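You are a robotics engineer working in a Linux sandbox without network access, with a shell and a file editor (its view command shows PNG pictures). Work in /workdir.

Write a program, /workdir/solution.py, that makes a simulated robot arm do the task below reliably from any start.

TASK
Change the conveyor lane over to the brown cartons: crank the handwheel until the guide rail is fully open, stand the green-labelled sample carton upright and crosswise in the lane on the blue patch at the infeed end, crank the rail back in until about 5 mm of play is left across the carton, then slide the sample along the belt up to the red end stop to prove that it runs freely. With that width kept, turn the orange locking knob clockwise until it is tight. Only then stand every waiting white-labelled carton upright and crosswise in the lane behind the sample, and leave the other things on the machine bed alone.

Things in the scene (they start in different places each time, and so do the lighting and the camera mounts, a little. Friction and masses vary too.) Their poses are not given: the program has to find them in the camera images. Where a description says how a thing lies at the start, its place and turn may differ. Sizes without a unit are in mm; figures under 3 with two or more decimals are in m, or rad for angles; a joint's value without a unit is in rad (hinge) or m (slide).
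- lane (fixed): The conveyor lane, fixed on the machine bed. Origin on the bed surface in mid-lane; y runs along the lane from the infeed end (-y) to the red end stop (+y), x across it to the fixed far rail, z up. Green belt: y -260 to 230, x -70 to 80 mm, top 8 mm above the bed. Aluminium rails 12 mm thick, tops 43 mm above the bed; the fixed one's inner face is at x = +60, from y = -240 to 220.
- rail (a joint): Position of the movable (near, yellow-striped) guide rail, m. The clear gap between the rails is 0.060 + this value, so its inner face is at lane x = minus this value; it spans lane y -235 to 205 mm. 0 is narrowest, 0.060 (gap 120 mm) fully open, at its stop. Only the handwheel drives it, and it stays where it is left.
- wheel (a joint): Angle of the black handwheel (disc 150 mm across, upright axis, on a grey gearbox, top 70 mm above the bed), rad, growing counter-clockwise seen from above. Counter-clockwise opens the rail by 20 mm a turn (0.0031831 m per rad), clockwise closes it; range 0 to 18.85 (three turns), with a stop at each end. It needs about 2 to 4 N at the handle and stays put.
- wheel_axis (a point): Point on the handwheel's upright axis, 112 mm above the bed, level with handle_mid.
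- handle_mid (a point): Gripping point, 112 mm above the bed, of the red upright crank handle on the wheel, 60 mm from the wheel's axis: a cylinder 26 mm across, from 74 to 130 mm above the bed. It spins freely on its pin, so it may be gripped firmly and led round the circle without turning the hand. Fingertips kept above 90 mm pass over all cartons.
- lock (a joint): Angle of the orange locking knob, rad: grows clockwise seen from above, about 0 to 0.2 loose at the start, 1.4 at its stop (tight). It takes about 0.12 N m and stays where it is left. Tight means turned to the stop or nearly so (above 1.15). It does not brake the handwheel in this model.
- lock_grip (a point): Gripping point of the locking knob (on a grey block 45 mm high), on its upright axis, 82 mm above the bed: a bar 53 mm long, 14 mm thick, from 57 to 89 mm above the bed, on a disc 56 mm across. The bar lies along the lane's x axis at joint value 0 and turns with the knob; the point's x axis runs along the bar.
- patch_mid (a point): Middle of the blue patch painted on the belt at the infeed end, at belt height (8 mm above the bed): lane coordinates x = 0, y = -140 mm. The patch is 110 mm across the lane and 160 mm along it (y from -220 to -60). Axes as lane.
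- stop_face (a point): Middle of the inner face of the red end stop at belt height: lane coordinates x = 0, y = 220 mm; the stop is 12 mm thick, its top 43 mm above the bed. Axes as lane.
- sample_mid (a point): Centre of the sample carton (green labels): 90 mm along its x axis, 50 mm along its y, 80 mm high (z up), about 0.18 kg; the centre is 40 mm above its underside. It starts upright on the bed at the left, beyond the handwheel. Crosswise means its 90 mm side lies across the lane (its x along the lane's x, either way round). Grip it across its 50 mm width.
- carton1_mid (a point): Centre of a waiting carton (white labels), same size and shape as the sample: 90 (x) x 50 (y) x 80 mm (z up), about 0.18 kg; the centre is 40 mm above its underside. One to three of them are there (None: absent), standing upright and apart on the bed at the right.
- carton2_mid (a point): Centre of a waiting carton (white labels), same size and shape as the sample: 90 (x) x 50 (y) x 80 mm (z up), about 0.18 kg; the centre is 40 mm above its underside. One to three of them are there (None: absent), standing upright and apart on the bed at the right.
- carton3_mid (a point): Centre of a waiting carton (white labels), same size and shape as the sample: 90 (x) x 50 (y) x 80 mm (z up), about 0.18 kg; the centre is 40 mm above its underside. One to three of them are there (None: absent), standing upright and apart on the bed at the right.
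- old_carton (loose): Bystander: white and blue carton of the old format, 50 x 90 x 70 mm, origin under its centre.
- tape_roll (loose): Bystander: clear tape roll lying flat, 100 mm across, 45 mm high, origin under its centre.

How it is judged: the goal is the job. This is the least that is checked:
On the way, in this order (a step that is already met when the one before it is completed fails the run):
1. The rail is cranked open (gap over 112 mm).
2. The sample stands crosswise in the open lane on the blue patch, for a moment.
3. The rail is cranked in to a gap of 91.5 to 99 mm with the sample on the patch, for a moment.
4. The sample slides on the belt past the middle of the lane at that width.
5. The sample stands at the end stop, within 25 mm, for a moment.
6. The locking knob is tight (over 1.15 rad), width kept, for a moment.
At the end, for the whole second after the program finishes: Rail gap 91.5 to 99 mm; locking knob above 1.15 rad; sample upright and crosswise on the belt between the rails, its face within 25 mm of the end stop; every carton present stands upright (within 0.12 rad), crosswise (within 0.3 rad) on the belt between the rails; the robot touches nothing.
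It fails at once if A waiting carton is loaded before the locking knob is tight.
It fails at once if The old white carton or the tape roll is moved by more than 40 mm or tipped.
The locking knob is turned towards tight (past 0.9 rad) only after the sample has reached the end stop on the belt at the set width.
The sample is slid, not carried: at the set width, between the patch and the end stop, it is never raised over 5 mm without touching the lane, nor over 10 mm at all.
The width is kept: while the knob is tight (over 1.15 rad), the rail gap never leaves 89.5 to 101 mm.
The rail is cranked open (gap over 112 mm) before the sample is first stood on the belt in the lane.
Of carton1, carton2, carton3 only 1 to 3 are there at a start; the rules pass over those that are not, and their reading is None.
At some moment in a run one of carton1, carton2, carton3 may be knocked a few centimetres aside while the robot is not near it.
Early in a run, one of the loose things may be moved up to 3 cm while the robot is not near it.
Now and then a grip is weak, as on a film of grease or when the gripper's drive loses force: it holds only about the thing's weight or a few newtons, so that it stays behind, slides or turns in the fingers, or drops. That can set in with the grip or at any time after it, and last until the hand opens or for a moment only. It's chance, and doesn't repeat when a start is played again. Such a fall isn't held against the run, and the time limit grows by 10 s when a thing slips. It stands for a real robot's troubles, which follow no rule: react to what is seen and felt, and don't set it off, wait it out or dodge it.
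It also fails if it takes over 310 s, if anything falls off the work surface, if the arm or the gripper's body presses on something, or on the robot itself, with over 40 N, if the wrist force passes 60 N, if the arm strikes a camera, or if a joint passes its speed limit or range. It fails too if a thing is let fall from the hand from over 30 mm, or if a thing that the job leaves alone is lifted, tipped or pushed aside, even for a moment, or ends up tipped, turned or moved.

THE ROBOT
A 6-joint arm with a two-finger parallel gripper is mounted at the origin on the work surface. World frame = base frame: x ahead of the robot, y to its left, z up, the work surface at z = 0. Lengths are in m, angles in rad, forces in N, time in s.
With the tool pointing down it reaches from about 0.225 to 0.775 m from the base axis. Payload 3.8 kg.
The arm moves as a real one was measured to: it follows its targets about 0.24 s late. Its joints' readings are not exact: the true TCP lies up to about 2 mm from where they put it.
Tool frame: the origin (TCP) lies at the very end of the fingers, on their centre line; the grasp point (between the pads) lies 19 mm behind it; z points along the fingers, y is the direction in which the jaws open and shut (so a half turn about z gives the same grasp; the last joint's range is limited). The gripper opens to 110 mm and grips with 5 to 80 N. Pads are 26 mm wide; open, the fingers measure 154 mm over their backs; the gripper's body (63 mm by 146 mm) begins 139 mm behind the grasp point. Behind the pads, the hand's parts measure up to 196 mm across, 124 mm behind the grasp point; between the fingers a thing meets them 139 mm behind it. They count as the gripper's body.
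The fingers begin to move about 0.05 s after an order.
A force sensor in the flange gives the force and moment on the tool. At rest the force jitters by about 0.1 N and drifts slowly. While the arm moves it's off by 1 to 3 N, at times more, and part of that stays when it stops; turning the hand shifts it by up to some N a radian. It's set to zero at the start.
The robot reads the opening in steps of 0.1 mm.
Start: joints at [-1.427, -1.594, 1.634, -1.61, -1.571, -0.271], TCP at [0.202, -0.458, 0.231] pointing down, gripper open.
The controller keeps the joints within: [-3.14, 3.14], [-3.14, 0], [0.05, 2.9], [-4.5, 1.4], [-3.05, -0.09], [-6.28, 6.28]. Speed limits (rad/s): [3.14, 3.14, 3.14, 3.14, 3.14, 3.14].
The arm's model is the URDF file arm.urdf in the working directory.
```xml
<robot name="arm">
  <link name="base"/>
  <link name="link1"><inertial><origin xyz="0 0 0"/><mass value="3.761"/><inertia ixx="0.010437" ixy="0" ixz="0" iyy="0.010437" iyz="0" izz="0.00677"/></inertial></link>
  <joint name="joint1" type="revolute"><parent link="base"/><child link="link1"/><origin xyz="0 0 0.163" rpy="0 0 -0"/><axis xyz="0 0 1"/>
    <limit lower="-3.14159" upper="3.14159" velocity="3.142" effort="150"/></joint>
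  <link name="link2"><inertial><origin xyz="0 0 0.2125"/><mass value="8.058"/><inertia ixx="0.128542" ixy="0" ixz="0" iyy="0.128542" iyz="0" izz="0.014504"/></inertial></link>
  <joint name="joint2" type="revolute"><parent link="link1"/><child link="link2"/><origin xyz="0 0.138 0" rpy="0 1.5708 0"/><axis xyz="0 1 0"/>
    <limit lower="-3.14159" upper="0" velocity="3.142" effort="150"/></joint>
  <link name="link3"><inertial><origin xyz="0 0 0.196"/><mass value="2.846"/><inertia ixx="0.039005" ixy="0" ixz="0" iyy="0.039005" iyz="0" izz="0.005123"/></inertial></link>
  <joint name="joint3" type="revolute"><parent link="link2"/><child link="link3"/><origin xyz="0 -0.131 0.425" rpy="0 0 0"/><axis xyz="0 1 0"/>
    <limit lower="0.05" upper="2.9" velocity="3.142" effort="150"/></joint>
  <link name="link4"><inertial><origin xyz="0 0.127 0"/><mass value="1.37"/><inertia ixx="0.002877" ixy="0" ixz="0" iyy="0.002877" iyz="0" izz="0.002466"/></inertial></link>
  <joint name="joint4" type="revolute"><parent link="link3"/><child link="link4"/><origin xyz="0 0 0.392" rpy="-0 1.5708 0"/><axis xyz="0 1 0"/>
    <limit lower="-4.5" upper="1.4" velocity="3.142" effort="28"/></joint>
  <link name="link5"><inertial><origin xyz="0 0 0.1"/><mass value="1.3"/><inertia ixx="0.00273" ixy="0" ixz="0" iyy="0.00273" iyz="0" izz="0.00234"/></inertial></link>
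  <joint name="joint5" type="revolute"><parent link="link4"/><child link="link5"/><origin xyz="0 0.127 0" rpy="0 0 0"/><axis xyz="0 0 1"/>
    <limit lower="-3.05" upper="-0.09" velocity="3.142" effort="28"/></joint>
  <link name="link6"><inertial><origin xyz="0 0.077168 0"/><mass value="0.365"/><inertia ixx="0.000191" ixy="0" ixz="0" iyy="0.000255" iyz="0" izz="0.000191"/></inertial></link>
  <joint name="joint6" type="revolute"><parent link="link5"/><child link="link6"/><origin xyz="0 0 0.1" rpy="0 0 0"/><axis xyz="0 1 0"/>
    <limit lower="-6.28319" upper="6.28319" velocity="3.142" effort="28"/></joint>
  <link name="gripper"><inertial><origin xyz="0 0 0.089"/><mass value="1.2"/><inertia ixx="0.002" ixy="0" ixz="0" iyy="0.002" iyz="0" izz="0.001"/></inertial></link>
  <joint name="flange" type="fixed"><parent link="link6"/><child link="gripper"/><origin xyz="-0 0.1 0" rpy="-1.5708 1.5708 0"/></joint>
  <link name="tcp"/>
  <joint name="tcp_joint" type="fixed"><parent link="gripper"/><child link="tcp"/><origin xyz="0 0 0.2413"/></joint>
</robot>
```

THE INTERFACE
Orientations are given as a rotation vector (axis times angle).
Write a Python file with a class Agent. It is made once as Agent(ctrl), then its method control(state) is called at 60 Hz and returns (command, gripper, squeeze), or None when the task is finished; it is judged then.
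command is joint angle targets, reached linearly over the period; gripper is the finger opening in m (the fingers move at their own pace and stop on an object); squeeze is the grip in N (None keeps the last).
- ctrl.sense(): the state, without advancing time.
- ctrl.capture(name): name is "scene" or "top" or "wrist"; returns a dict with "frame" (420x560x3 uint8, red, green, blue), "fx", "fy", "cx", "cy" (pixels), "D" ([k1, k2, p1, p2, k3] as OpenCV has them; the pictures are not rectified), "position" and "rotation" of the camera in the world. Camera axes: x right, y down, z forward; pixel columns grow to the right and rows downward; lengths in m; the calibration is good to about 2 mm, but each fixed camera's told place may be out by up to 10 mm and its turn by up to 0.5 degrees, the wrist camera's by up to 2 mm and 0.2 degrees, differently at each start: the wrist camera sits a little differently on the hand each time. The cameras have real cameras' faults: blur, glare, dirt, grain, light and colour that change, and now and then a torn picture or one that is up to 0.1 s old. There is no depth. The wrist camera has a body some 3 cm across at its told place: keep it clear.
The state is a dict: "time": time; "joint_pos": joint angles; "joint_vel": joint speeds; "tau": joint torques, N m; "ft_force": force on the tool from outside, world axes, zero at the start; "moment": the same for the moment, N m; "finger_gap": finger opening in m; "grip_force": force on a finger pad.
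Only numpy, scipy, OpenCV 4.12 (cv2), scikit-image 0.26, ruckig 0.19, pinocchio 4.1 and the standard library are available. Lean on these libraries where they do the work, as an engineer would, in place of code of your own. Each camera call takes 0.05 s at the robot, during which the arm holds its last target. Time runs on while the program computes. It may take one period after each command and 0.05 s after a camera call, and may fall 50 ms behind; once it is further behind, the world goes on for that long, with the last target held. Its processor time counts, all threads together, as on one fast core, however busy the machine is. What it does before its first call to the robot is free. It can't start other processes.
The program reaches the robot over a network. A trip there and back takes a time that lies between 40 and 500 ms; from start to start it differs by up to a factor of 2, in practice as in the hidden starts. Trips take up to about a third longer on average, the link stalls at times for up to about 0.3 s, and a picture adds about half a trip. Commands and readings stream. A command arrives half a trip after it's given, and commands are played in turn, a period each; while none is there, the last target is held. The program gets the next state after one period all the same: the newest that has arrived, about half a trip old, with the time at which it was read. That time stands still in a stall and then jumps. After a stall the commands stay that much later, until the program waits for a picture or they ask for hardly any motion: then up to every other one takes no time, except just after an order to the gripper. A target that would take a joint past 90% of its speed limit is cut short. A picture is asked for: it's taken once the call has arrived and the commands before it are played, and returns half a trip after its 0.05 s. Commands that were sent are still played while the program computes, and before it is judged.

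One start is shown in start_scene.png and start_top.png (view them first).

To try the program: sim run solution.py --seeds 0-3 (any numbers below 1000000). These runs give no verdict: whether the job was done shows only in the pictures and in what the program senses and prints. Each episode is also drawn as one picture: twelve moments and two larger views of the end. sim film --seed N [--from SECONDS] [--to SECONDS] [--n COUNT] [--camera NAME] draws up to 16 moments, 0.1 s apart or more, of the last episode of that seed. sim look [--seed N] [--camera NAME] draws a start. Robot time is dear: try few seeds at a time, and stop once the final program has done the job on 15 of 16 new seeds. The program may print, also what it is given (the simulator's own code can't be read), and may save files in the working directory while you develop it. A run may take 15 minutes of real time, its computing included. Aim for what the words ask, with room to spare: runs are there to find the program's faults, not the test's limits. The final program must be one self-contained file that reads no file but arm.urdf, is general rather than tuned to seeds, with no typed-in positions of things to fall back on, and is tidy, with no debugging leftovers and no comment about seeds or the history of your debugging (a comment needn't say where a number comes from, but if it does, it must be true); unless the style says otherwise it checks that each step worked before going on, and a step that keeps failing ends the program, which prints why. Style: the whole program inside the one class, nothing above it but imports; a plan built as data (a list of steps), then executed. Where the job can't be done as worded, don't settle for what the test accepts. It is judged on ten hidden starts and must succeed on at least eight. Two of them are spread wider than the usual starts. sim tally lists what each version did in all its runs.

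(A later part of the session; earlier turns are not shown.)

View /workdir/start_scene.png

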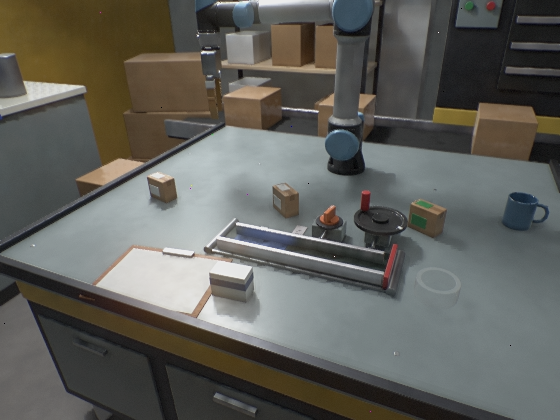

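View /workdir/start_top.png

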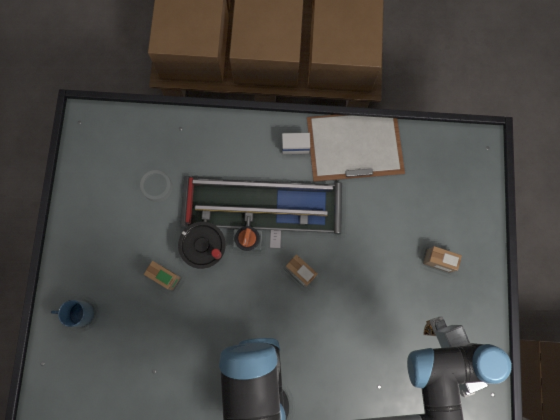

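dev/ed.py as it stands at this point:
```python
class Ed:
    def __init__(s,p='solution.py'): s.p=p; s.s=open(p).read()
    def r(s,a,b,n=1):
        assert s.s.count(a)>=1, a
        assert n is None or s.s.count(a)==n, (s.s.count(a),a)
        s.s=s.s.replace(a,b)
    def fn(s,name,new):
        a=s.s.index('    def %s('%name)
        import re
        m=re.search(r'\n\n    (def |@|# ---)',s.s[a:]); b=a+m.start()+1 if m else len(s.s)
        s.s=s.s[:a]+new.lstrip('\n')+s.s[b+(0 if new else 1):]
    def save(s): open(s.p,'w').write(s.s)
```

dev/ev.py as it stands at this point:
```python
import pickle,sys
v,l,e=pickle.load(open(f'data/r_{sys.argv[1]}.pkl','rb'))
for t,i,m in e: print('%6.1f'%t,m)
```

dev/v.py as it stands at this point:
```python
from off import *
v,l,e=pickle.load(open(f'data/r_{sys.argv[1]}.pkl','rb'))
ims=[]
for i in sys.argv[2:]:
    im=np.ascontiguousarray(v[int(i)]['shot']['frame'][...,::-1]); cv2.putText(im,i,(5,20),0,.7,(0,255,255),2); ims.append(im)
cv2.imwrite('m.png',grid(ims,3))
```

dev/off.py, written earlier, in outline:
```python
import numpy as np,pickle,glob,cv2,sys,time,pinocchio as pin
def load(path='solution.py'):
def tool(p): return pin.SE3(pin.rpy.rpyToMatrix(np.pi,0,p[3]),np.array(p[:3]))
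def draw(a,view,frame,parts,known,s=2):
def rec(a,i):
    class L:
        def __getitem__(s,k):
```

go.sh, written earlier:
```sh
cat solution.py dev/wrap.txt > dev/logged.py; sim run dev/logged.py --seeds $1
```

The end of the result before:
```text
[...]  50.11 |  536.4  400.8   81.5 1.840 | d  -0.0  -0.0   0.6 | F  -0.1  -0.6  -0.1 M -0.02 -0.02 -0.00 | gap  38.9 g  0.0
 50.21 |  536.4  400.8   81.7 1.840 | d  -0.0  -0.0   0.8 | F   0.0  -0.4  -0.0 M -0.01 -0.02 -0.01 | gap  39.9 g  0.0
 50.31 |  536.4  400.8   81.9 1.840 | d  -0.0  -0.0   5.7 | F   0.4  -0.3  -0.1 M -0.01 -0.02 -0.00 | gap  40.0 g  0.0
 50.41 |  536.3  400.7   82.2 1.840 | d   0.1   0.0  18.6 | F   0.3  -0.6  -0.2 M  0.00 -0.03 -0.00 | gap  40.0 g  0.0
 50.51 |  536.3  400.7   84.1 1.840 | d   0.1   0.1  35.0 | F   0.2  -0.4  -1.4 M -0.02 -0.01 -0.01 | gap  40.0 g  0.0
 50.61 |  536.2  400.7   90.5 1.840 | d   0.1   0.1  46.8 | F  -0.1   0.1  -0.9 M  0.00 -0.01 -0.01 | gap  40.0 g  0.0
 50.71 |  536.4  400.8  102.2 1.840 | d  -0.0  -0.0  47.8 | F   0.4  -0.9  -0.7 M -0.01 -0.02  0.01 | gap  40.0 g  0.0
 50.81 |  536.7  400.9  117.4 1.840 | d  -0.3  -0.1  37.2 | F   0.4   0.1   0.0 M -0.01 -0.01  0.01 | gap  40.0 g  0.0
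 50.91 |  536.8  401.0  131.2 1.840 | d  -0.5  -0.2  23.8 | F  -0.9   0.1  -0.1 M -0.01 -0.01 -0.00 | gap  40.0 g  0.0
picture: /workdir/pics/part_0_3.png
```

```bash
cd /workdir; python - <<'E'
import sys; sys.path.insert(0,'dev')
from ed import *
e=Ed()
e.fn('follow','''
    def follow(self, poses, guard=None, back_off=True):
        """Plays poses and lets the arm catch up. True if the guard stopped it on the way.

        The targets run ahead of the arm; backing off returns to where the guard tripped.
        """
        for pose in itertools.chain(poses, self.catch_up()):
            self.aim(pose)
            yield
            if guard and guard():
                if back_off:
                    self.aim(self.measured_pose())
                yield from self.wait(0.5)
                yield from self.settle()
                return True
        return False
''')
e.r("def glide(self, legs, guard=None)","def glide(self, legs, guard=None, back_off=True)")
e.r("self.follow(poses(self.pose), guard)","self.follow(poses(self.pose), guard, back_off)")
e.r("lambda: not self.holds(self.WIDTH))\n        self.carried = self.pose[[0, 1, 3]]","note_place_until_lost, back_off=False)")
e.r('''    def carry(self, way, underside):
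''','''    def carry(self, way, underside):
        def note_place_until_lost():
            self.carried = self.measured_pose()[[0, 1, 3]]
            return not self.holds(self.WIDTH)

''')
e.save()
E
bash dev/go.sh 0,2
```

```text
seed 0: ran (92.57 s, 5.77 s of it while the program computed)
  peaks (forces smoothed over 0.04 s; joint_speed as a share of its limit): {'wrist_N': 18.28, 'joint_speed': 0.53}
  printed:
    id a2a047
    53 s: stand the sample on the blue patch, try 1: the carton slid in the fingers
    66 s: stand the sample on the blue patch, try 2: the carton slid in the fingers
    78 s: stand the sample on the blue patch, try 3: the carton slid in the fingers
    91 s: stand the sample on the blue patch, try 4: the carton slid in the fingers
    Stopped: could not stand the sample on the blue patch in 4 tries.
seed 2: ran (287.71 s, 8.48 s of it while the program computed)
  peaks (forces smoothed over 0.04 s; joint_speed as a share of its limit): {'wrist_N': 19.36, 'joint_speed': 0.71}
  printed:
    id 0eceac
    56 s: stand the sample on the blue patch, try 1: the carton slid in the fingers
    184 s: load the waiting cartons, try 1: the carton slipped out of the fingers
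    251 s: load the waiting cartons, try 2: a carton has gone out of sight or fallen over
    259 s: load the waiting cartons, try 3: a carton has gone out of sight or fallen over
    268 s: load the waiting cartons, try 4: a carton has gone out of sight or fallen over
    277 s: load the waiting cartons, try 5: a carton has gone out of sight or fallen over
    285 s: load the waiting cartons, try 6: a carton has gone out of sight or fallen over
    Stopped: could not load the waiting cartons in 6 tries.
seed 0 drawn, picture: /workdir/pics/film_12_0.png
seed 2 drawn, picture: /workdir/pics/film_12_2.png
2 run
```

```bash
cd /workdir; python dev/ev.py a2a047 | cut -c1-170 | head -40; python dev/ev.py 0eceac | cut -c1-170 | head -110
```

View /workdir/pics/film_12_2.png

```text
   0.0 STEP find the machine
   0.0 fit [0] q=1.00 carton=[ 0.4214 -0.2165  4.6984] base=[-0.] glow [ 0.   0.  -0.5  0.   0.   0.   0. ]
   0.0 fit [0] q=1.00 carton=[ 0.5676 -0.4384  0.5449] base=[0.] glow [0.  0.  0.2 0.  0.  0.  0. ]
   0.0 fit [0] q=0.35 carton=[ 0.7604 -0.1545  4.8597] base=[0.0001] glow [ 0.   0.  -0.1  0.   0.   0.   0. ]
   5.5 fit [2] q=0.88 lane=[ 0.608   0.0496 -0.0623] rail=[0.0136] glow [-0.  -0.  -0.  -0.9  1.1  0.   0.8]
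  13.6 fit [1, 2, 3, 4, 5] q=0.77 lane=[ 0.6086  0.0491 -0.0574] rail=[0.0133] wheel=[0.4749 0.2275] knob=[0.4956 0.0866] crank=[-2.1677] mount=[-0.0007 -0.0002  0.0022  
  13.6 STEP crank the rail fully open
  37.4 fit [6] q=0.85 wheel=[0.4748 0.2273] crank=[-0.0473] glow [-0.  -0.9  0.  -0.5  0.   0.   0. ]
  39.5 fit [7] q=0.83 lane=[ 0.6089  0.0491 -0.0573] rail=[0.0594] glow [0.  0.  0.  0.  0.  0.  0.2]
  39.5 STEP stand the sample on the blue patch
  42.1 fit [8] q=0.86 carton=[0.4684 0.4017 5.5558] base=[0.0002] glow [0.  0.  0.1 0.  0.  0.  0. ]
  42.1 grip (0.05, 0, 0.068)
  46.4 route ([array([0.6362, 0.3731, 3.0842]), array([ 0.6096, -0.0912,  3.0842])], 0.059)
  47.7 fit [9] q=0.61 carton=[0.4675 0.4017 5.5513] base=[0.0519] pitch=[-0.0249] glow [0.  0.  0.2 0.  0.  0.  0. ]
  47.7 fit [9] q=0.49 carton=[0.4684 0.4008 5.5522] base=[0.0556] pitch=[0.1509] glow [0.  0.  0.4 0.  0.  0.  0. ]
  47.7 fit [9] q=0.43 carton=[0.4653 0.4036 5.5552] base=[0.0496] pitch=[-0.1073] glow [0.  0.  0.2 0.  0.  0.  0. ]
  47.7 fit [9] q=0.37 carton=[0.4676 0.4015 5.5564] base=[0.0598] pitch=[0.3862] glow [0.  0.  0.3 0.  0.  0.  0. ]
  47.7 fit [9] q=0.60 carton=[0.4674 0.4018 5.5519] base=[0.0509] pitch=[-0.027] glow [0.  0.  0.2 0.  0.  0.  0. ]
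  47.7 fit [9] q=0.51 carton=[0.469  0.4003 5.5525] base=[0.0538] pitch=[0.1263] glow [0.  0.  0.4 0.  0.  0.  0. ]
  47.7 fit [9] q=0.60 carton=[0.4674 0.4018 5.5522] base=[0.0507] pitch=[-0.0293] glow [0.  0.  0.2 0.  0.  0.  0. ]
  47.7 fit [9] q=0.35 carton=[0.468  0.4012 5.555 ] base=[0.0571] pitch=[0.3615] glow [0.  0.  0.3 0.  0.  0.  0. ]
  47.7 fit [9] q=0.52 carton=[0.4701 0.3993 5.5563] base=[0.051] pitch=[0.0706] glow [0.  0.  0.2 0.  0.  0.  0. ]
  47.7 fit [9] q=0.52 carton=[0.4693 0.3999 5.5551] base=[0.0523] pitch=[0.1091] glow [0.  0.  0.4 0.  0.  0.  0. ]
  47.7 fit [9] q=0.44 carton=[0.4706 0.3987 5.5583] base=[0.0473] pitch=[-0.1327] glow [0.  0.  0.1 0.  0.  0.  0. ]
  47.7 fit [9] q=0.45 carton=[0.4693 0.3996 5.5581] base=[0.0428] pitch=[0.0537] glow [ 0.   0.  -0.3  0.   0.   0.   0. ]
  47.7 fit [9] q=0.48 carton=[0.4699 0.3994 5.5585] base=[0.049] pitch=[0.0712] glow [0.  0.  0.1 0.  0.  0.  0. ]
  47.7 fit [9] q=0.41 carton=[0.4709 0.3984 5.5591] base=[0.0456] pitch=[-0.149] glow [0. 0. 0. 0. 0. 0. 0.]
  47.7 carried [ -0.2754   7.1326 -24.8924]
  53.4 STEP stand the sample on the blue patch
  54.7 fit [10] q=0.95 carton=[0.4682 0.4012 5.5507] base=[-0.] glow [0.  0.  0.3 0.  0.  0.  0. ]
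  54.7 grip (0.05, 0, 0.068)
  58.9 route ([array([0.6362, 0.3731, 3.0842]), array([ 0.6096, -0.0912,  3.0842])], 0.059)
  60.2 fit [11] q=0.60 carton=[0.4672 0.4015 5.5496] base=[0.0518] pitch=[-0.0226] glow [0.  0.  0.2 0.  0.  0.  0. ]
  60.2 fit [11] q=0.47 carton=[0.4684 0.4004 5.5506] base=[0.056] pitch=[0.1485] glow [0.  0.  0.4 0.  0.  0.  0. ]
  60.2 fit [11] q=0.41 carton=[0.465  0.4033 5.5525] base=[0.0497] pitch=[-0.1057] glow [0.  0.  0.2 0.  0.  0.  0. ]
  60.2 fit [11] q=0.35 carton=[0.4674 0.4011 5.5517] base=[0.0599] pitch=[0.3841] glow [0.  0.  0.3 0.  0.  0.  0. ]
  60.2 fit [11] q=0.60 carton=[0.4671 0.4015 5.5504] base=[0.051] pitch=[-0.0243] glow [0.  0.  0.2 0.  0.  0.  0. ]
  60.2 fit [11] q=0.48 carton=[0.4689 0.3999 5.5501] base=[0.0542] pitch=[0.1237] glow [0.  0.  0.4 0.  0.  0.  0. ]
  60.2 fit [11] q=0.60 carton=[0.4671 0.4015 5.5511] base=[0.0507] pitch=[-0.0261] glow [0.  0.  0.2 0.  0.  0.  0. ]
  60.2 fit [11] q=0.32 carton=[0.4677 0.4008 5.5514] base=[0.0569] pitch=[0.3608] glow [0.  0.  0.3 0.  0.  0.  0. ]
   0.0 STEP find the machine
   0.0 fit [0] q=0.87 carton=[ 0.3797 -0.2477  3.1976] base=[0.] glow [0. 0. 0. 0. 0. 0. 0.]
   0.0 fit [0] q=0.77 carton=[ 0.4686 -0.3289  6.1951] base=[0.] glow [0.  0.  0.1 0.  0.  0.  0. ]
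   0.0 fit [0] q=0.87 carton=[ 0.5974 -0.3643  5.8632] base=[-0.] glow [ 0.   0.  -0.1  0.   0.   0.   0. ]
   0.0 fit [0] q=0.41 carton=[ 0.7661 -0.155   4.8514] base=[0.0001] glow [ 0.   0.  -0.2  0.   0.   0.   0. ]
   6.1 fit [2] q=0.92 lane=[ 0.636  -0.0194 -0.0573] rail=[0.0104] glow [-0.   0.  -0.  -0.8  0.5  0.  -0.5]
  14.8 fit [1, 2, 3, 4, 5] q=0.87 lane=[ 0.6366 -0.0181 -0.0483] rail=[0.0097] wheel=[0.501  0.1586] knob=[0.5239 0.0176] crank=[-3.1007] mount=[-0.0001 -0.0003  0.0017  
  14.8 STEP crank the rail fully open
  39.3 fit [6] q=0.89 wheel=[0.5007 0.1587] crank=[-0.0399] glow [-0.  -0.6  0.  -0.8  0.   0.   0. ]
  41.5 fit [7] q=0.99 lane=[ 0.6368 -0.018  -0.0491] rail=[0.0591] glow [ 0.   0.   0.   0.   0.   0.  -0.9]
  41.5 STEP stand the sample on the blue patch
  44.1 fit [8] q=1.00 carton=[0.5158 0.3134 0.1255] base=[-0.0012] glow [ 0.  0. -0.  0.  0.  0.  0.]
  44.1 grip (0.05, 0, 0.068)
  48.7 route ([array([0.6613, 0.306 , 3.0933]), array([ 0.6389, -0.1584,  3.0933])], 0.096)
  50.2 fit [9] q=0.90 carton=[0.5155 0.3131 0.1297] base=[0.0882] pitch=[-0.0135] glow [ 0.  0. -0.  0.  0.  0.  0.]
  50.2 carried [ -0.2479   7.7934 -13.5411]
  55.7 STEP stand the sample on the blue patch
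  57.1 fit [10] q=1.00 carton=[0.516  0.3131 0.1314] base=[-0.0013] glow [ 0.  0. -0.  0.  0.  0.  0.]
  57.1 grip (0.05, 0, 0.068)
  61.6 route ([array([0.6613, 0.306 , 3.0933]), array([ 0.6389, -0.1584,  3.0933])], 0.096)
  63.1 fit [11] q=0.91 carton=[0.5158 0.3128 0.1337] base=[0.0929] pitch=[-0.0159] glow [ 0.   0.  -0.1  0.   0.   0.   0. ]
  63.1 carried [ -0.3777   3.1094 -15.8523]
  68.2 fit [12] q=0.93 carton=[ 0.6384 -0.1586 -0.0459] base=[0.0931] pitch=[-0.0099] glow [ 0.   0.  -0.1  0.   0.   0.   0. ]
  68.2 carried [ 0.1095  2.9307 -9.853 ]
  68.2 fit [12] q=0.73 lane=[ 0.6372 -0.0179 -0.0494] glow [ 0.   0.   0.   0.   0.   0.  -0.7]
  76.0 fit [13] q=0.99 carton=[ 0.6388 -0.1589 -0.0483] base=[0.0073] glow [0.  0.  0.2 0.  0.  0.  0. ]
  76.0 STEP crank the rail in to 5 mm of play
  91.3 fit [14] q=0.86 wheel=[0.5008 0.1588] crank=[-1.5535] glow [ 0.  -0.7  0.  -0.9  0.   0.   0. ]
  93.6 fit [15] q=0.92 lane=[ 0.6368 -0.018  -0.0489] rail=[0.0347] glow [ 0.   0.   0.   0.   0.   0.  -0.8]
  93.6 STEP slide the sample to the end stop
  95.9 fit [16] q=1.00 carton=[ 0.6399 -0.1589 -0.0497] base=[0.0075] glow [0.  0.  0.1 0.  0.  0.  0. ]
 115.4 fit [17] q=1.00 carton=[ 0.6567  0.1766 -0.0485] base=[0.0077] glow [0.  0.  0.3 0.  0.  0.  0. ]
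 115.4 STEP tighten the locking knob
 117.9 fit [18] q=0.83 knob=[0.5239 0.0176] glow [ 0.  0. -0.  0.  0.  0.  0.]
 117.9 lock 18 0.13999999999999985
 130.1 fit [19] q=0.90 knob=[0.5239 0.0181] glow [0.  0.  0.3 0.  0.  0.  0. ]
 130.1 lock 19 1.3999999999999992
 130.1 STEP load the waiting cartons
 132.8 fit [20] q=0.47 carton=[ 0.5638 -0.3748  4.3266] base=[0.] glow [ 0.   0.  -0.1  0.   0.   0.   0. ]
 135.6 fit [21] q=0.73 carton=[ 0.4345 -0.2969 -0.0032] base=[0.0001] glow [-0.   0.  -0.2  0.   0.   0.   0. ]
 135.6 fit [21] q=0.55 carton=[ 0.5719 -0.3557  5.873 ] base=[-0.0001] glow [ 0.   0.  -0.6  0.   0.   0.   0. ]
 138.0 fit [22] q=0.97 carton=[ 0.3691 -0.2473  3.2117] base=[-0.0002] glow [ 0.   0.  -0.1  0.   0.   0.   0. ]
 138.0 fit [22] q=0.61 carton=[ 0.44   -0.2991 -0.038 ] base=[-0.0004] glow [ 0.   0.  -1.6  0.   0.   0.   0. ]
 141.0 fit [23] q=0.42 carton=[ 0.6164 -0.3522  4.3212] base=[-0.] glow [ 0.  0. -0.  0.  0.  0.  0.]
 141.0 fit [23] q=0.51 carton=[ 0.7568 -0.1629  4.8632] base=[-0.0001] glow [0.  0.  0.4 0.  0.  0.  0. ]
 143.5 fit [24] q=1.00 carton=[ 0.5881 -0.3632  5.8676] base=[-0.0009] glow [ 0.  0. -0.  0.  0.  0.  0.]
 145.2 fit [25] q=1.00 carton=[ 0.5882 -0.3631  5.8666] base=[-0.0008] glow [ 0.  0. -0.  0.  0.  0.  0.]
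 145.2 grip (0.035, 0, 0.068)
 150.2 route ([array([ 0.6333, -0.3434,  3.0933]), array([0.6539, 0.0811, 3.0933])], 0.059)
 151.6 fit [26] q=0.94 carton=[ 0.5881 -0.3633  5.871 ] base=[0.0578] pitch=[-0.011] glow [ 0.   0.  -0.2  0.   0.   0.   0. ]
 151.6 carried [ -0.4866   1.2487 -11.0468]
 156.0 fit [27] q=0.93 carton=[0.654  0.081  6.2379] base=[0.0575] pitch=[-0.015] glow [0. 0. 0. 0. 0. 0. 0.]
 156.0 carried [ -0.7629   1.4743 -14.9809]
 156.0 fit [27] q=0.85 lane=[ 0.6373 -0.0181 -0.0489] glow [ 0.   0.   0.   0.   0.   0.  -0.9]
 163.5 fit [28] q=0.38 carton=[0.6517 0.0632 6.1726] base=[0.0077] glow [ 0.   0.  -0.4  0.   0.   0.   0. ]
 163.5 fit [28] q=0.31 carton=[0.6352 0.1154 1.5364] base=[0.0079] glow [ 0.   0.  -0.4  0.   0.   0.   0. ]
 166.4 fit [29] q=0.72 carton=[ 0.4344 -0.2968 -0.0086] base=[0.0001] glow [ 0.   0.  -0.2  0.   0.   0.   0. ]
 169.6 fit [30] q=1.00 carton=[ 0.6541  0.0809 -0.0466] base=[0.0079] glow [0.  0.  0.4 0.  0.  0.  0. ]
 169.6 fit [30] q=0.76 carton=[0.6564 0.1744 6.2462] base=[0.008] glow [ 0.   0.  -0.2  0.   0.   0.   0. ]
 172.2 fit [31] q=0.49 carton=[ 0.7611 -0.1645  1.7197] base=[0.] glow [0.  0.  0.4 0.  0.  0.  0. ]
 175.2 fit [32] q=0.94 carton=[ 0.3692 -0.2474  3.2073] base=[-0.0004] glow [ 0.   0.  -0.1  0.   0.   0.   0. ]
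 175.2 fit [32] q=0.75 carton=[ 0.4371 -0.2987 -0.0164] base=[-0.0008] glow [ 0.   0.  -1.8  0.   0.   0.   0. ]
 177.4 fit [33] q=0.99 carton=[ 0.4349 -0.2971 -0.0081] base=[-0.0004] glow [ 0.   0.  -0.3  0.   0.   0.   0. ]
 177.4 grip (0.035, 0, 0.068)
 182.2 route ([array([ 0.6355, -0.2984,  3.0933]), array([ 0.6459, -0.0837,  3.0933])], 0.096)
 183.8 FAIL the carton slipped out of the fingers
 185.1 STEP load the waiting cartons
 187.1 fit [34] q=0.35 carton=[0.6518 0.0634 6.1792] base=[0.0077] glow [ 0.   0.  -0.4  0.   0.   0.   0. ]
 190.0 fit [35] q=0.74 carton=[ 0.4344 -0.2972  0.0022] base=[0.0001] glow [ 0.   0.  -0.2  0.   0.   0.   0. ]
 192.4 fit [36] q=0.96 carton=[ 0.3692 -0.2473  3.2084] base=[-0.0004] glow [ 0.   0.  -0.1  0.   0.   0.   0. ]
 192.4 fit [36] q=0.76 carton=[ 0.437  -0.2989 -0.0136] base=[-0.0007] glow [ 0.   0.  -1.7  0.   0.   0.   0. ]
 195.4 fit [37] q=1.00 carton=[ 0.6541  0.0809 -0.048 ] base=[0.008] glow [0.  0.  0.4 0.  0.  0.  0. ]
 195.4 fit [37] q=0.72 carton=[0.6566 0.1745 6.2474] base=[0.0079] glow [ 0.   0.  -0.1  0.   0.   0.   0. ]
 198.6 fit [38] q=0.98 carton=[ 0.4348 -0.2973 -0.0018] base=[-0.0002] glow [ 0.   0.  -0.3  0.   0.   0.   0. ]
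 198.6 grip (0.035, 0, 0.068)
 203.4 route ([array([ 0.6355, -0.2984,  3.0933]), array([ 0.6459, -0.0837,  3.0933])], 0.096)
 204.9 fit [39] q=0.87 carton=[ 0.4353 -0.2976  0.0033] base=[0.0945] pitch=[-0.0096] glow [-0.   0.  -0.4  0.   0.   0.   0. ]
 204.9 carried [-0.8801  1.5442 -9.5718]
 208.9 fit [40] q=0.91 carton=[ 0.646  -0.0837 -0.0493] base=[0.0935] pitch=[-0.0105] glow [ 0.   0.  -0.1  0.   0.   0.   0. ]
 208.9 carried [ -0.5022   2.4721 -10.5058]
 208.9 fit [40] q=0.77 lane=[ 0.6372 -0.0181 -0.0487] glow [ 0.   0.   0.   0.   0.   0.  -0.8]
 217.2 fit [41] q=1.00 carton=[ 0.6461 -0.0843 -0.0471] base=[0.0077] glow [0.  0.  0.4 0.  0.  0.  0. ]
 217.2 fit [41] q=0.37 carton=[0.6517 0.0632 6.1755] base=[0.0077] glow [ 0.   0.  -0.4  0.   0.   0.   0. ]
 217.2 fit [41] q=0.37 carton=[ 0.7237 -0.158   4.675 ] base=[0.] glow [0.  0.  0.3 0.  0.  0.  0. ]
 217.2 fit [41] q=0.31 carton=[0.6351 0.1152 1.5363] base=[0.0079] glow [ 0.   0.  -0.4  0.   0.   0.   0. ]
 220.1 fit [42] q=0.67 carton=[ 0.3689 -0.2473  3.2165] base=[-0.0003] glow [ 0.   0.  -0.3  0.   0.   0.   0. ]
 223.3 fit [43] q=1.00 carton=[ 0.6541  0.0809 -0.0469] base=[0.008] glow [0.  0.  0.4 0.  0.  0.  0. ]
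 223.3 fit [43] q=0.76 carton=[0.6566 0.1745 6.2466] base=[0.0079] glow [ 0.   0.  -0.2  0.   0.   0.   0. ]
 223.3 fit [43] q=1.00 carton=[ 0.6464 -0.0845 -0.0461] base=[0.0072] glow [0.  0.  0.1 0.  0.  0.  0. ]
 226.6 fit [44] q=1.00 carton=[ 0.3693 -0.2475  3.2098] base=[-0.0003] glow [ 0.   0.  -0.2  0.   0.   0.   0. ]
 226.6 grip (0.035, 0, 0.068)
 231.4 route ([array([ 0.4704, -0.3505,  3.2098]), array([ 0.6333, -0.3434,  3.0933]), array([ 0.6408, -0.1885,  3.0933])], 0.059)
 232.8 fit [45] q=0.93 carton=[ 0.3695 -0.2476  3.2109] base=[0.057] pitch=[0.0078] glow [ 0.   0.  -0.2  0.   0.   0.   0. ]
 232.8 carried [-0.4927  1.9522  7.783 ]
 237.4 fit [46] q=0.95 carton=[ 0.6411 -0.1887  3.0961] base=[0.0571] pitch=[0.0041] glow [ 0.   0.  -0.1  0.   0.   0.   0. ]
 237.4 carried [-0.4437  1.8669  4.0733]
 237.4 fit [46] q=0.78 lane=[ 0.6373 -0.0179 -0.049 ] glow [ 0.   0.   0.   0.   0.   0.  -0.9]
 244.8 fit [47] q=1.00 carton=[ 0.6461 -0.0843 -0.0467] base=[0.0077] glow [0.  0.  0.4 0.  0.  0.  0. ]
 244.8 fit [47] q=0.78 carton=[ 0.6411 -0.1884  3.0933] base=[0.0075] glow [0.  0.  0.4 0.  0.  0.  0. ]
 244.8 fit [47] q=0.33 carton=[0.6521 0.064  6.202 ] base=[0.0076] glow [ 0.   0.  -0.4  0.   0.   0.   0. ]
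 244.8 fit [47] q=0.33 carton=[0.6354 0.1147 1.5349] base=[0.0079] glow [ 0.  0. -0.  0.  0.  0.  0.]
 250.8 fit [49] q=1.00 carton=[ 0.6541  0.0809 -0.0483] base=[0.008] glow [0.  0.  0.4 0.  0.  0.  0. ]
 250.8 fit [49] q=0.73 carton=[0.6566 0.1746 6.2489] base=[0.0078] glow [ 0.   0.  -0.1  0.   0.   0.   0. ]
 250.8 fit [49] q=1.00 carton=[ 0.6464 -0.0844 -0.0515] base=[0.0071] glow [0. 0. 0. 0. 0. 0. 0.]
 250.8 FAIL a carton has gone out of sight or fallen over
 250.8 STEP load the waiting cartons
 253.3 fit [50] q=1.00 carton=[ 0.646  -0.0843 -0.0462] base=[0.0078] glow [0.  0.  0.4 0.  0.  0.  0. ]
 253.3 fit [50] q=0.78 carton=[ 0.6412 -0.1885  3.0934] base=[0.0075] glow [0.  0.  0.3 0.  0.  0.  0. ]
 253.3 fit [50] q=0.33 carton=[0.6519 0.0638 6.1945] base=[0.0076] glow [ 0.   0.  -0.4  0.   0.   0.   0. ]
 259.3 fit [52] q=1.00 carton=[ 0.6541  0.0809 -0.0477] base=[0.008] glow [0.  0.  0.4 0.  0.  0.  0. ]
```

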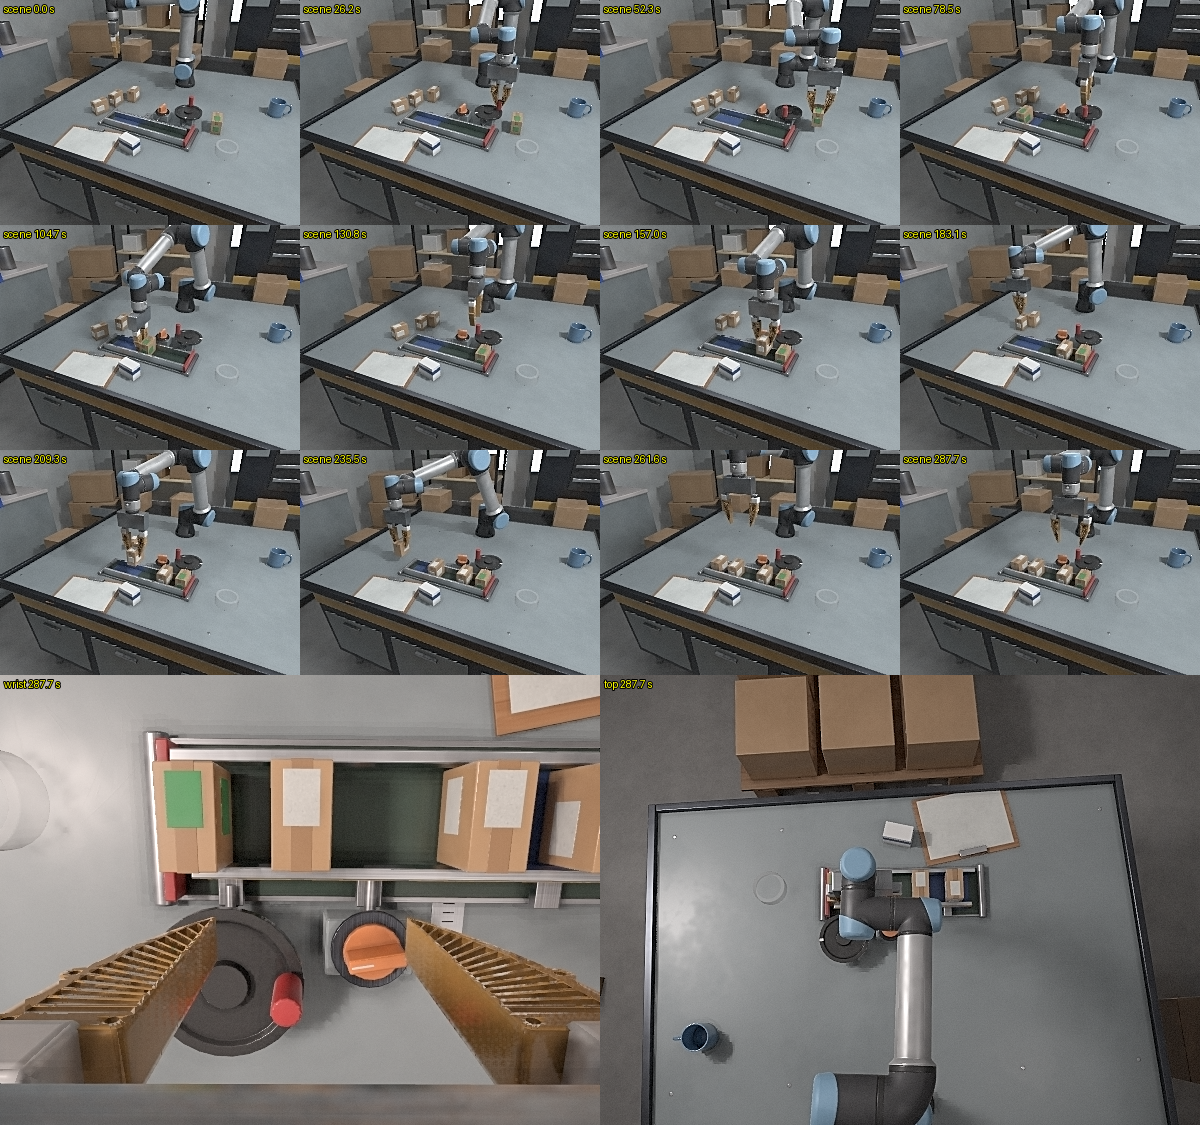

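```bash
cd /workdir; python dev/v.py a2a047 8 9 10; cp m.png m0.png; python dev/v.py 0eceac 20 21 23 28 29 41; python -c "
import cv2,numpy as np; cv2.imwrite('m.png',np.vstack([cv2.imread('m0.png'),cv2.imread('m.png')]))"
```

View /workdir/m.png

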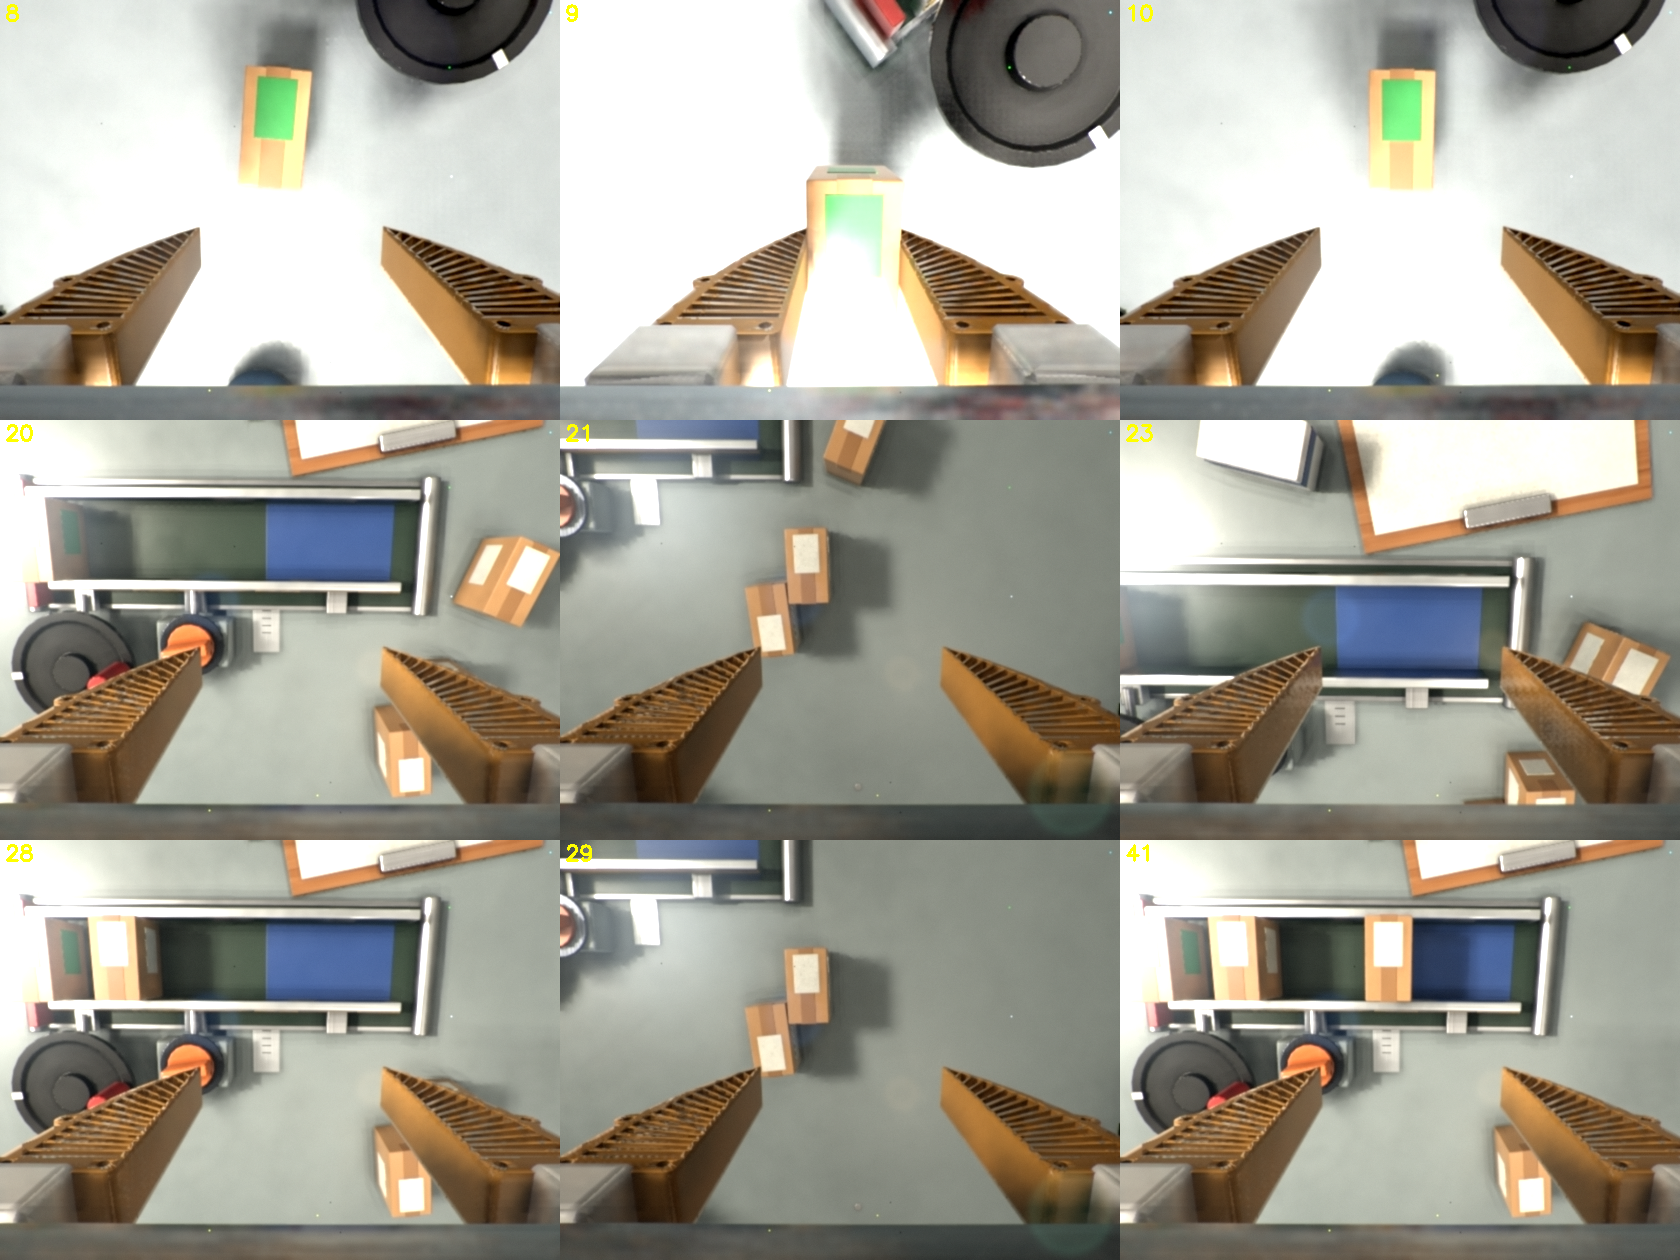

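```bash
cd /workdir; cat > dev/e4.py <<'E'
from ed import *
e=Ed()
e.fn('search_cartons','''
    def search_cartons(self, view, centre, half, step):
        """Rough poses (x, y, yaw) of what looks like a carton's top: brown round a label."""
        def top(grow):
            return self.box(-0.045 - grow, 0.045 + grow, -0.025 - grow, 0.025 + grow)
        label = self.box(*self.LABEL)
        layers = [(self.BROWN, 1.0, lambda u, v: top(0)(u, v) & ~label(u, v)),
                  (self.BROWN, -0.5, label),
                  (self.BROWN, -0.4, lambda u, v: top(0.012)(u, v) & ~top(0.002)(u, v))]
        angles = np.arange(0, 2 * np.pi, np.pi / 20)
        score, grid = self.scores(view, self.HEIGHT, centre, half, step, 0.068, angles, layers)
        best = score.max(axis=0)
        best[np.linalg.norm(grid - self.known["knob"], axis=-1) < 0.05] = 0
        best[np.linalg.norm(grid, axis=-1) > self.REACH] = 0
        best[self.to_frame(self.known["lane"], grid)[..., 0] > 0.11] = 0
        found = []
        while best.max() > 0.27:
            i, j = np.unravel_index(best.argmax(), best.shape)
            found.append(np.r_[grid[i, j], angles[score[:, i, j].argmax()]])
            best[top(0.015)(*np.moveaxis(self.to_frame(found[-1], grid), -1, 0))] = 0
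        return found
''')
e.r("    CLEAR_Z = 0.155\n","    CLEAR_Z, REACH = 0.155, 0.775\n")
e.r("0.090, 0.050, 0.080\n","0.090, 0.050, 0.080\n    LABEL = (-0.0075, 0.0375, -0.015, 0.015)  # x and y limits of the label on a carton's top\n")
e.r("self.rectangle(-0.0075, 0.0375, -0.015, 0.015, 0.005)","self.rectangle(*self.LABEL, 0.005)")
e.fn('fit_carton','''
    def fit_carton(self, view, guess):
        """The pose of an upright carton, its x axis towards the label's end, and the fit's quality."""
        fitted, quality = self.fit(
            [view], [self.carton_edges], {"carton": (0.01, 0.01, 0.2), "base": 0.001},
            {"carton": guess, "base": np.array([self.support(guess)]), "pitch": np.zeros(1)},
            reaches=(7, 4, 3, 2))
        return fitted["carton"], quality
''')
e.save()
E
python dev/e4.py; cat > dev/t6.py <<'E'
from off import *
for r,ids in (('0eceac',[20,21,22,23,28,29,30,31,32,41,42,47]),('214673433',[19,20,21,22,23,30,31,37,44]),('a2a047',[3,4,8,10])):
    a=load(); v,V=rec(a,r)
    for i in ids:
        a.known=dict(v[max(i,7)]['known']); view=V[i]; t=time.time()
        G=a.search_cartons(view,view.told.translation[:2],.33,.003)
        print(r,i,[(*a.in_lane(c).round(3).tolist(),round(float(q),2)) for c,q in (a.fit_carton(view,g) for g in G)],round(time.time()-t,2))
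E
python dev/t6.py
cat > dev/t7.py <<'E'
from off import *
sh=pickle.load(open(sorted(glob.glob('data/p1*'))[0],'rb'))[0][0]
for n in range(int(sys.argv[1]),int(sys.argv[2])):
    a=load(); K=a.known; s=dict(sh); s['frame']=cv2.imread(f'looks/top_{n}.png')[...,::-1]
    top=a.make_view('top',[s]*3,0,None)
    try:
        K['lane']=a.search_lane(top,(.5,0),.3,.005,np.arange(-.7,.71,.035)); K['knob']=a.search_knob(top,K['lane'][:2],.3,.003); K['wheel']=a.search_wheel(top,K['lane'][:2],.33,.003)
        G=a.search_cartons(top,np.array([.35,0]),.75,.004)
        print(n,a.in_lane(K['knob']).round(3),a.in_lane(K['wheel']).round(3),[(*a.in_lane(c).round(2).tolist(),round(float(q),2),round(float(a.greenness(top,c)),1)) for c,q in (a.fit_carton(top,g) for g in G)])
    except a.StepFailed as e: print(n,'FAIL',e)
E
python dev/t7.py 0 48
```

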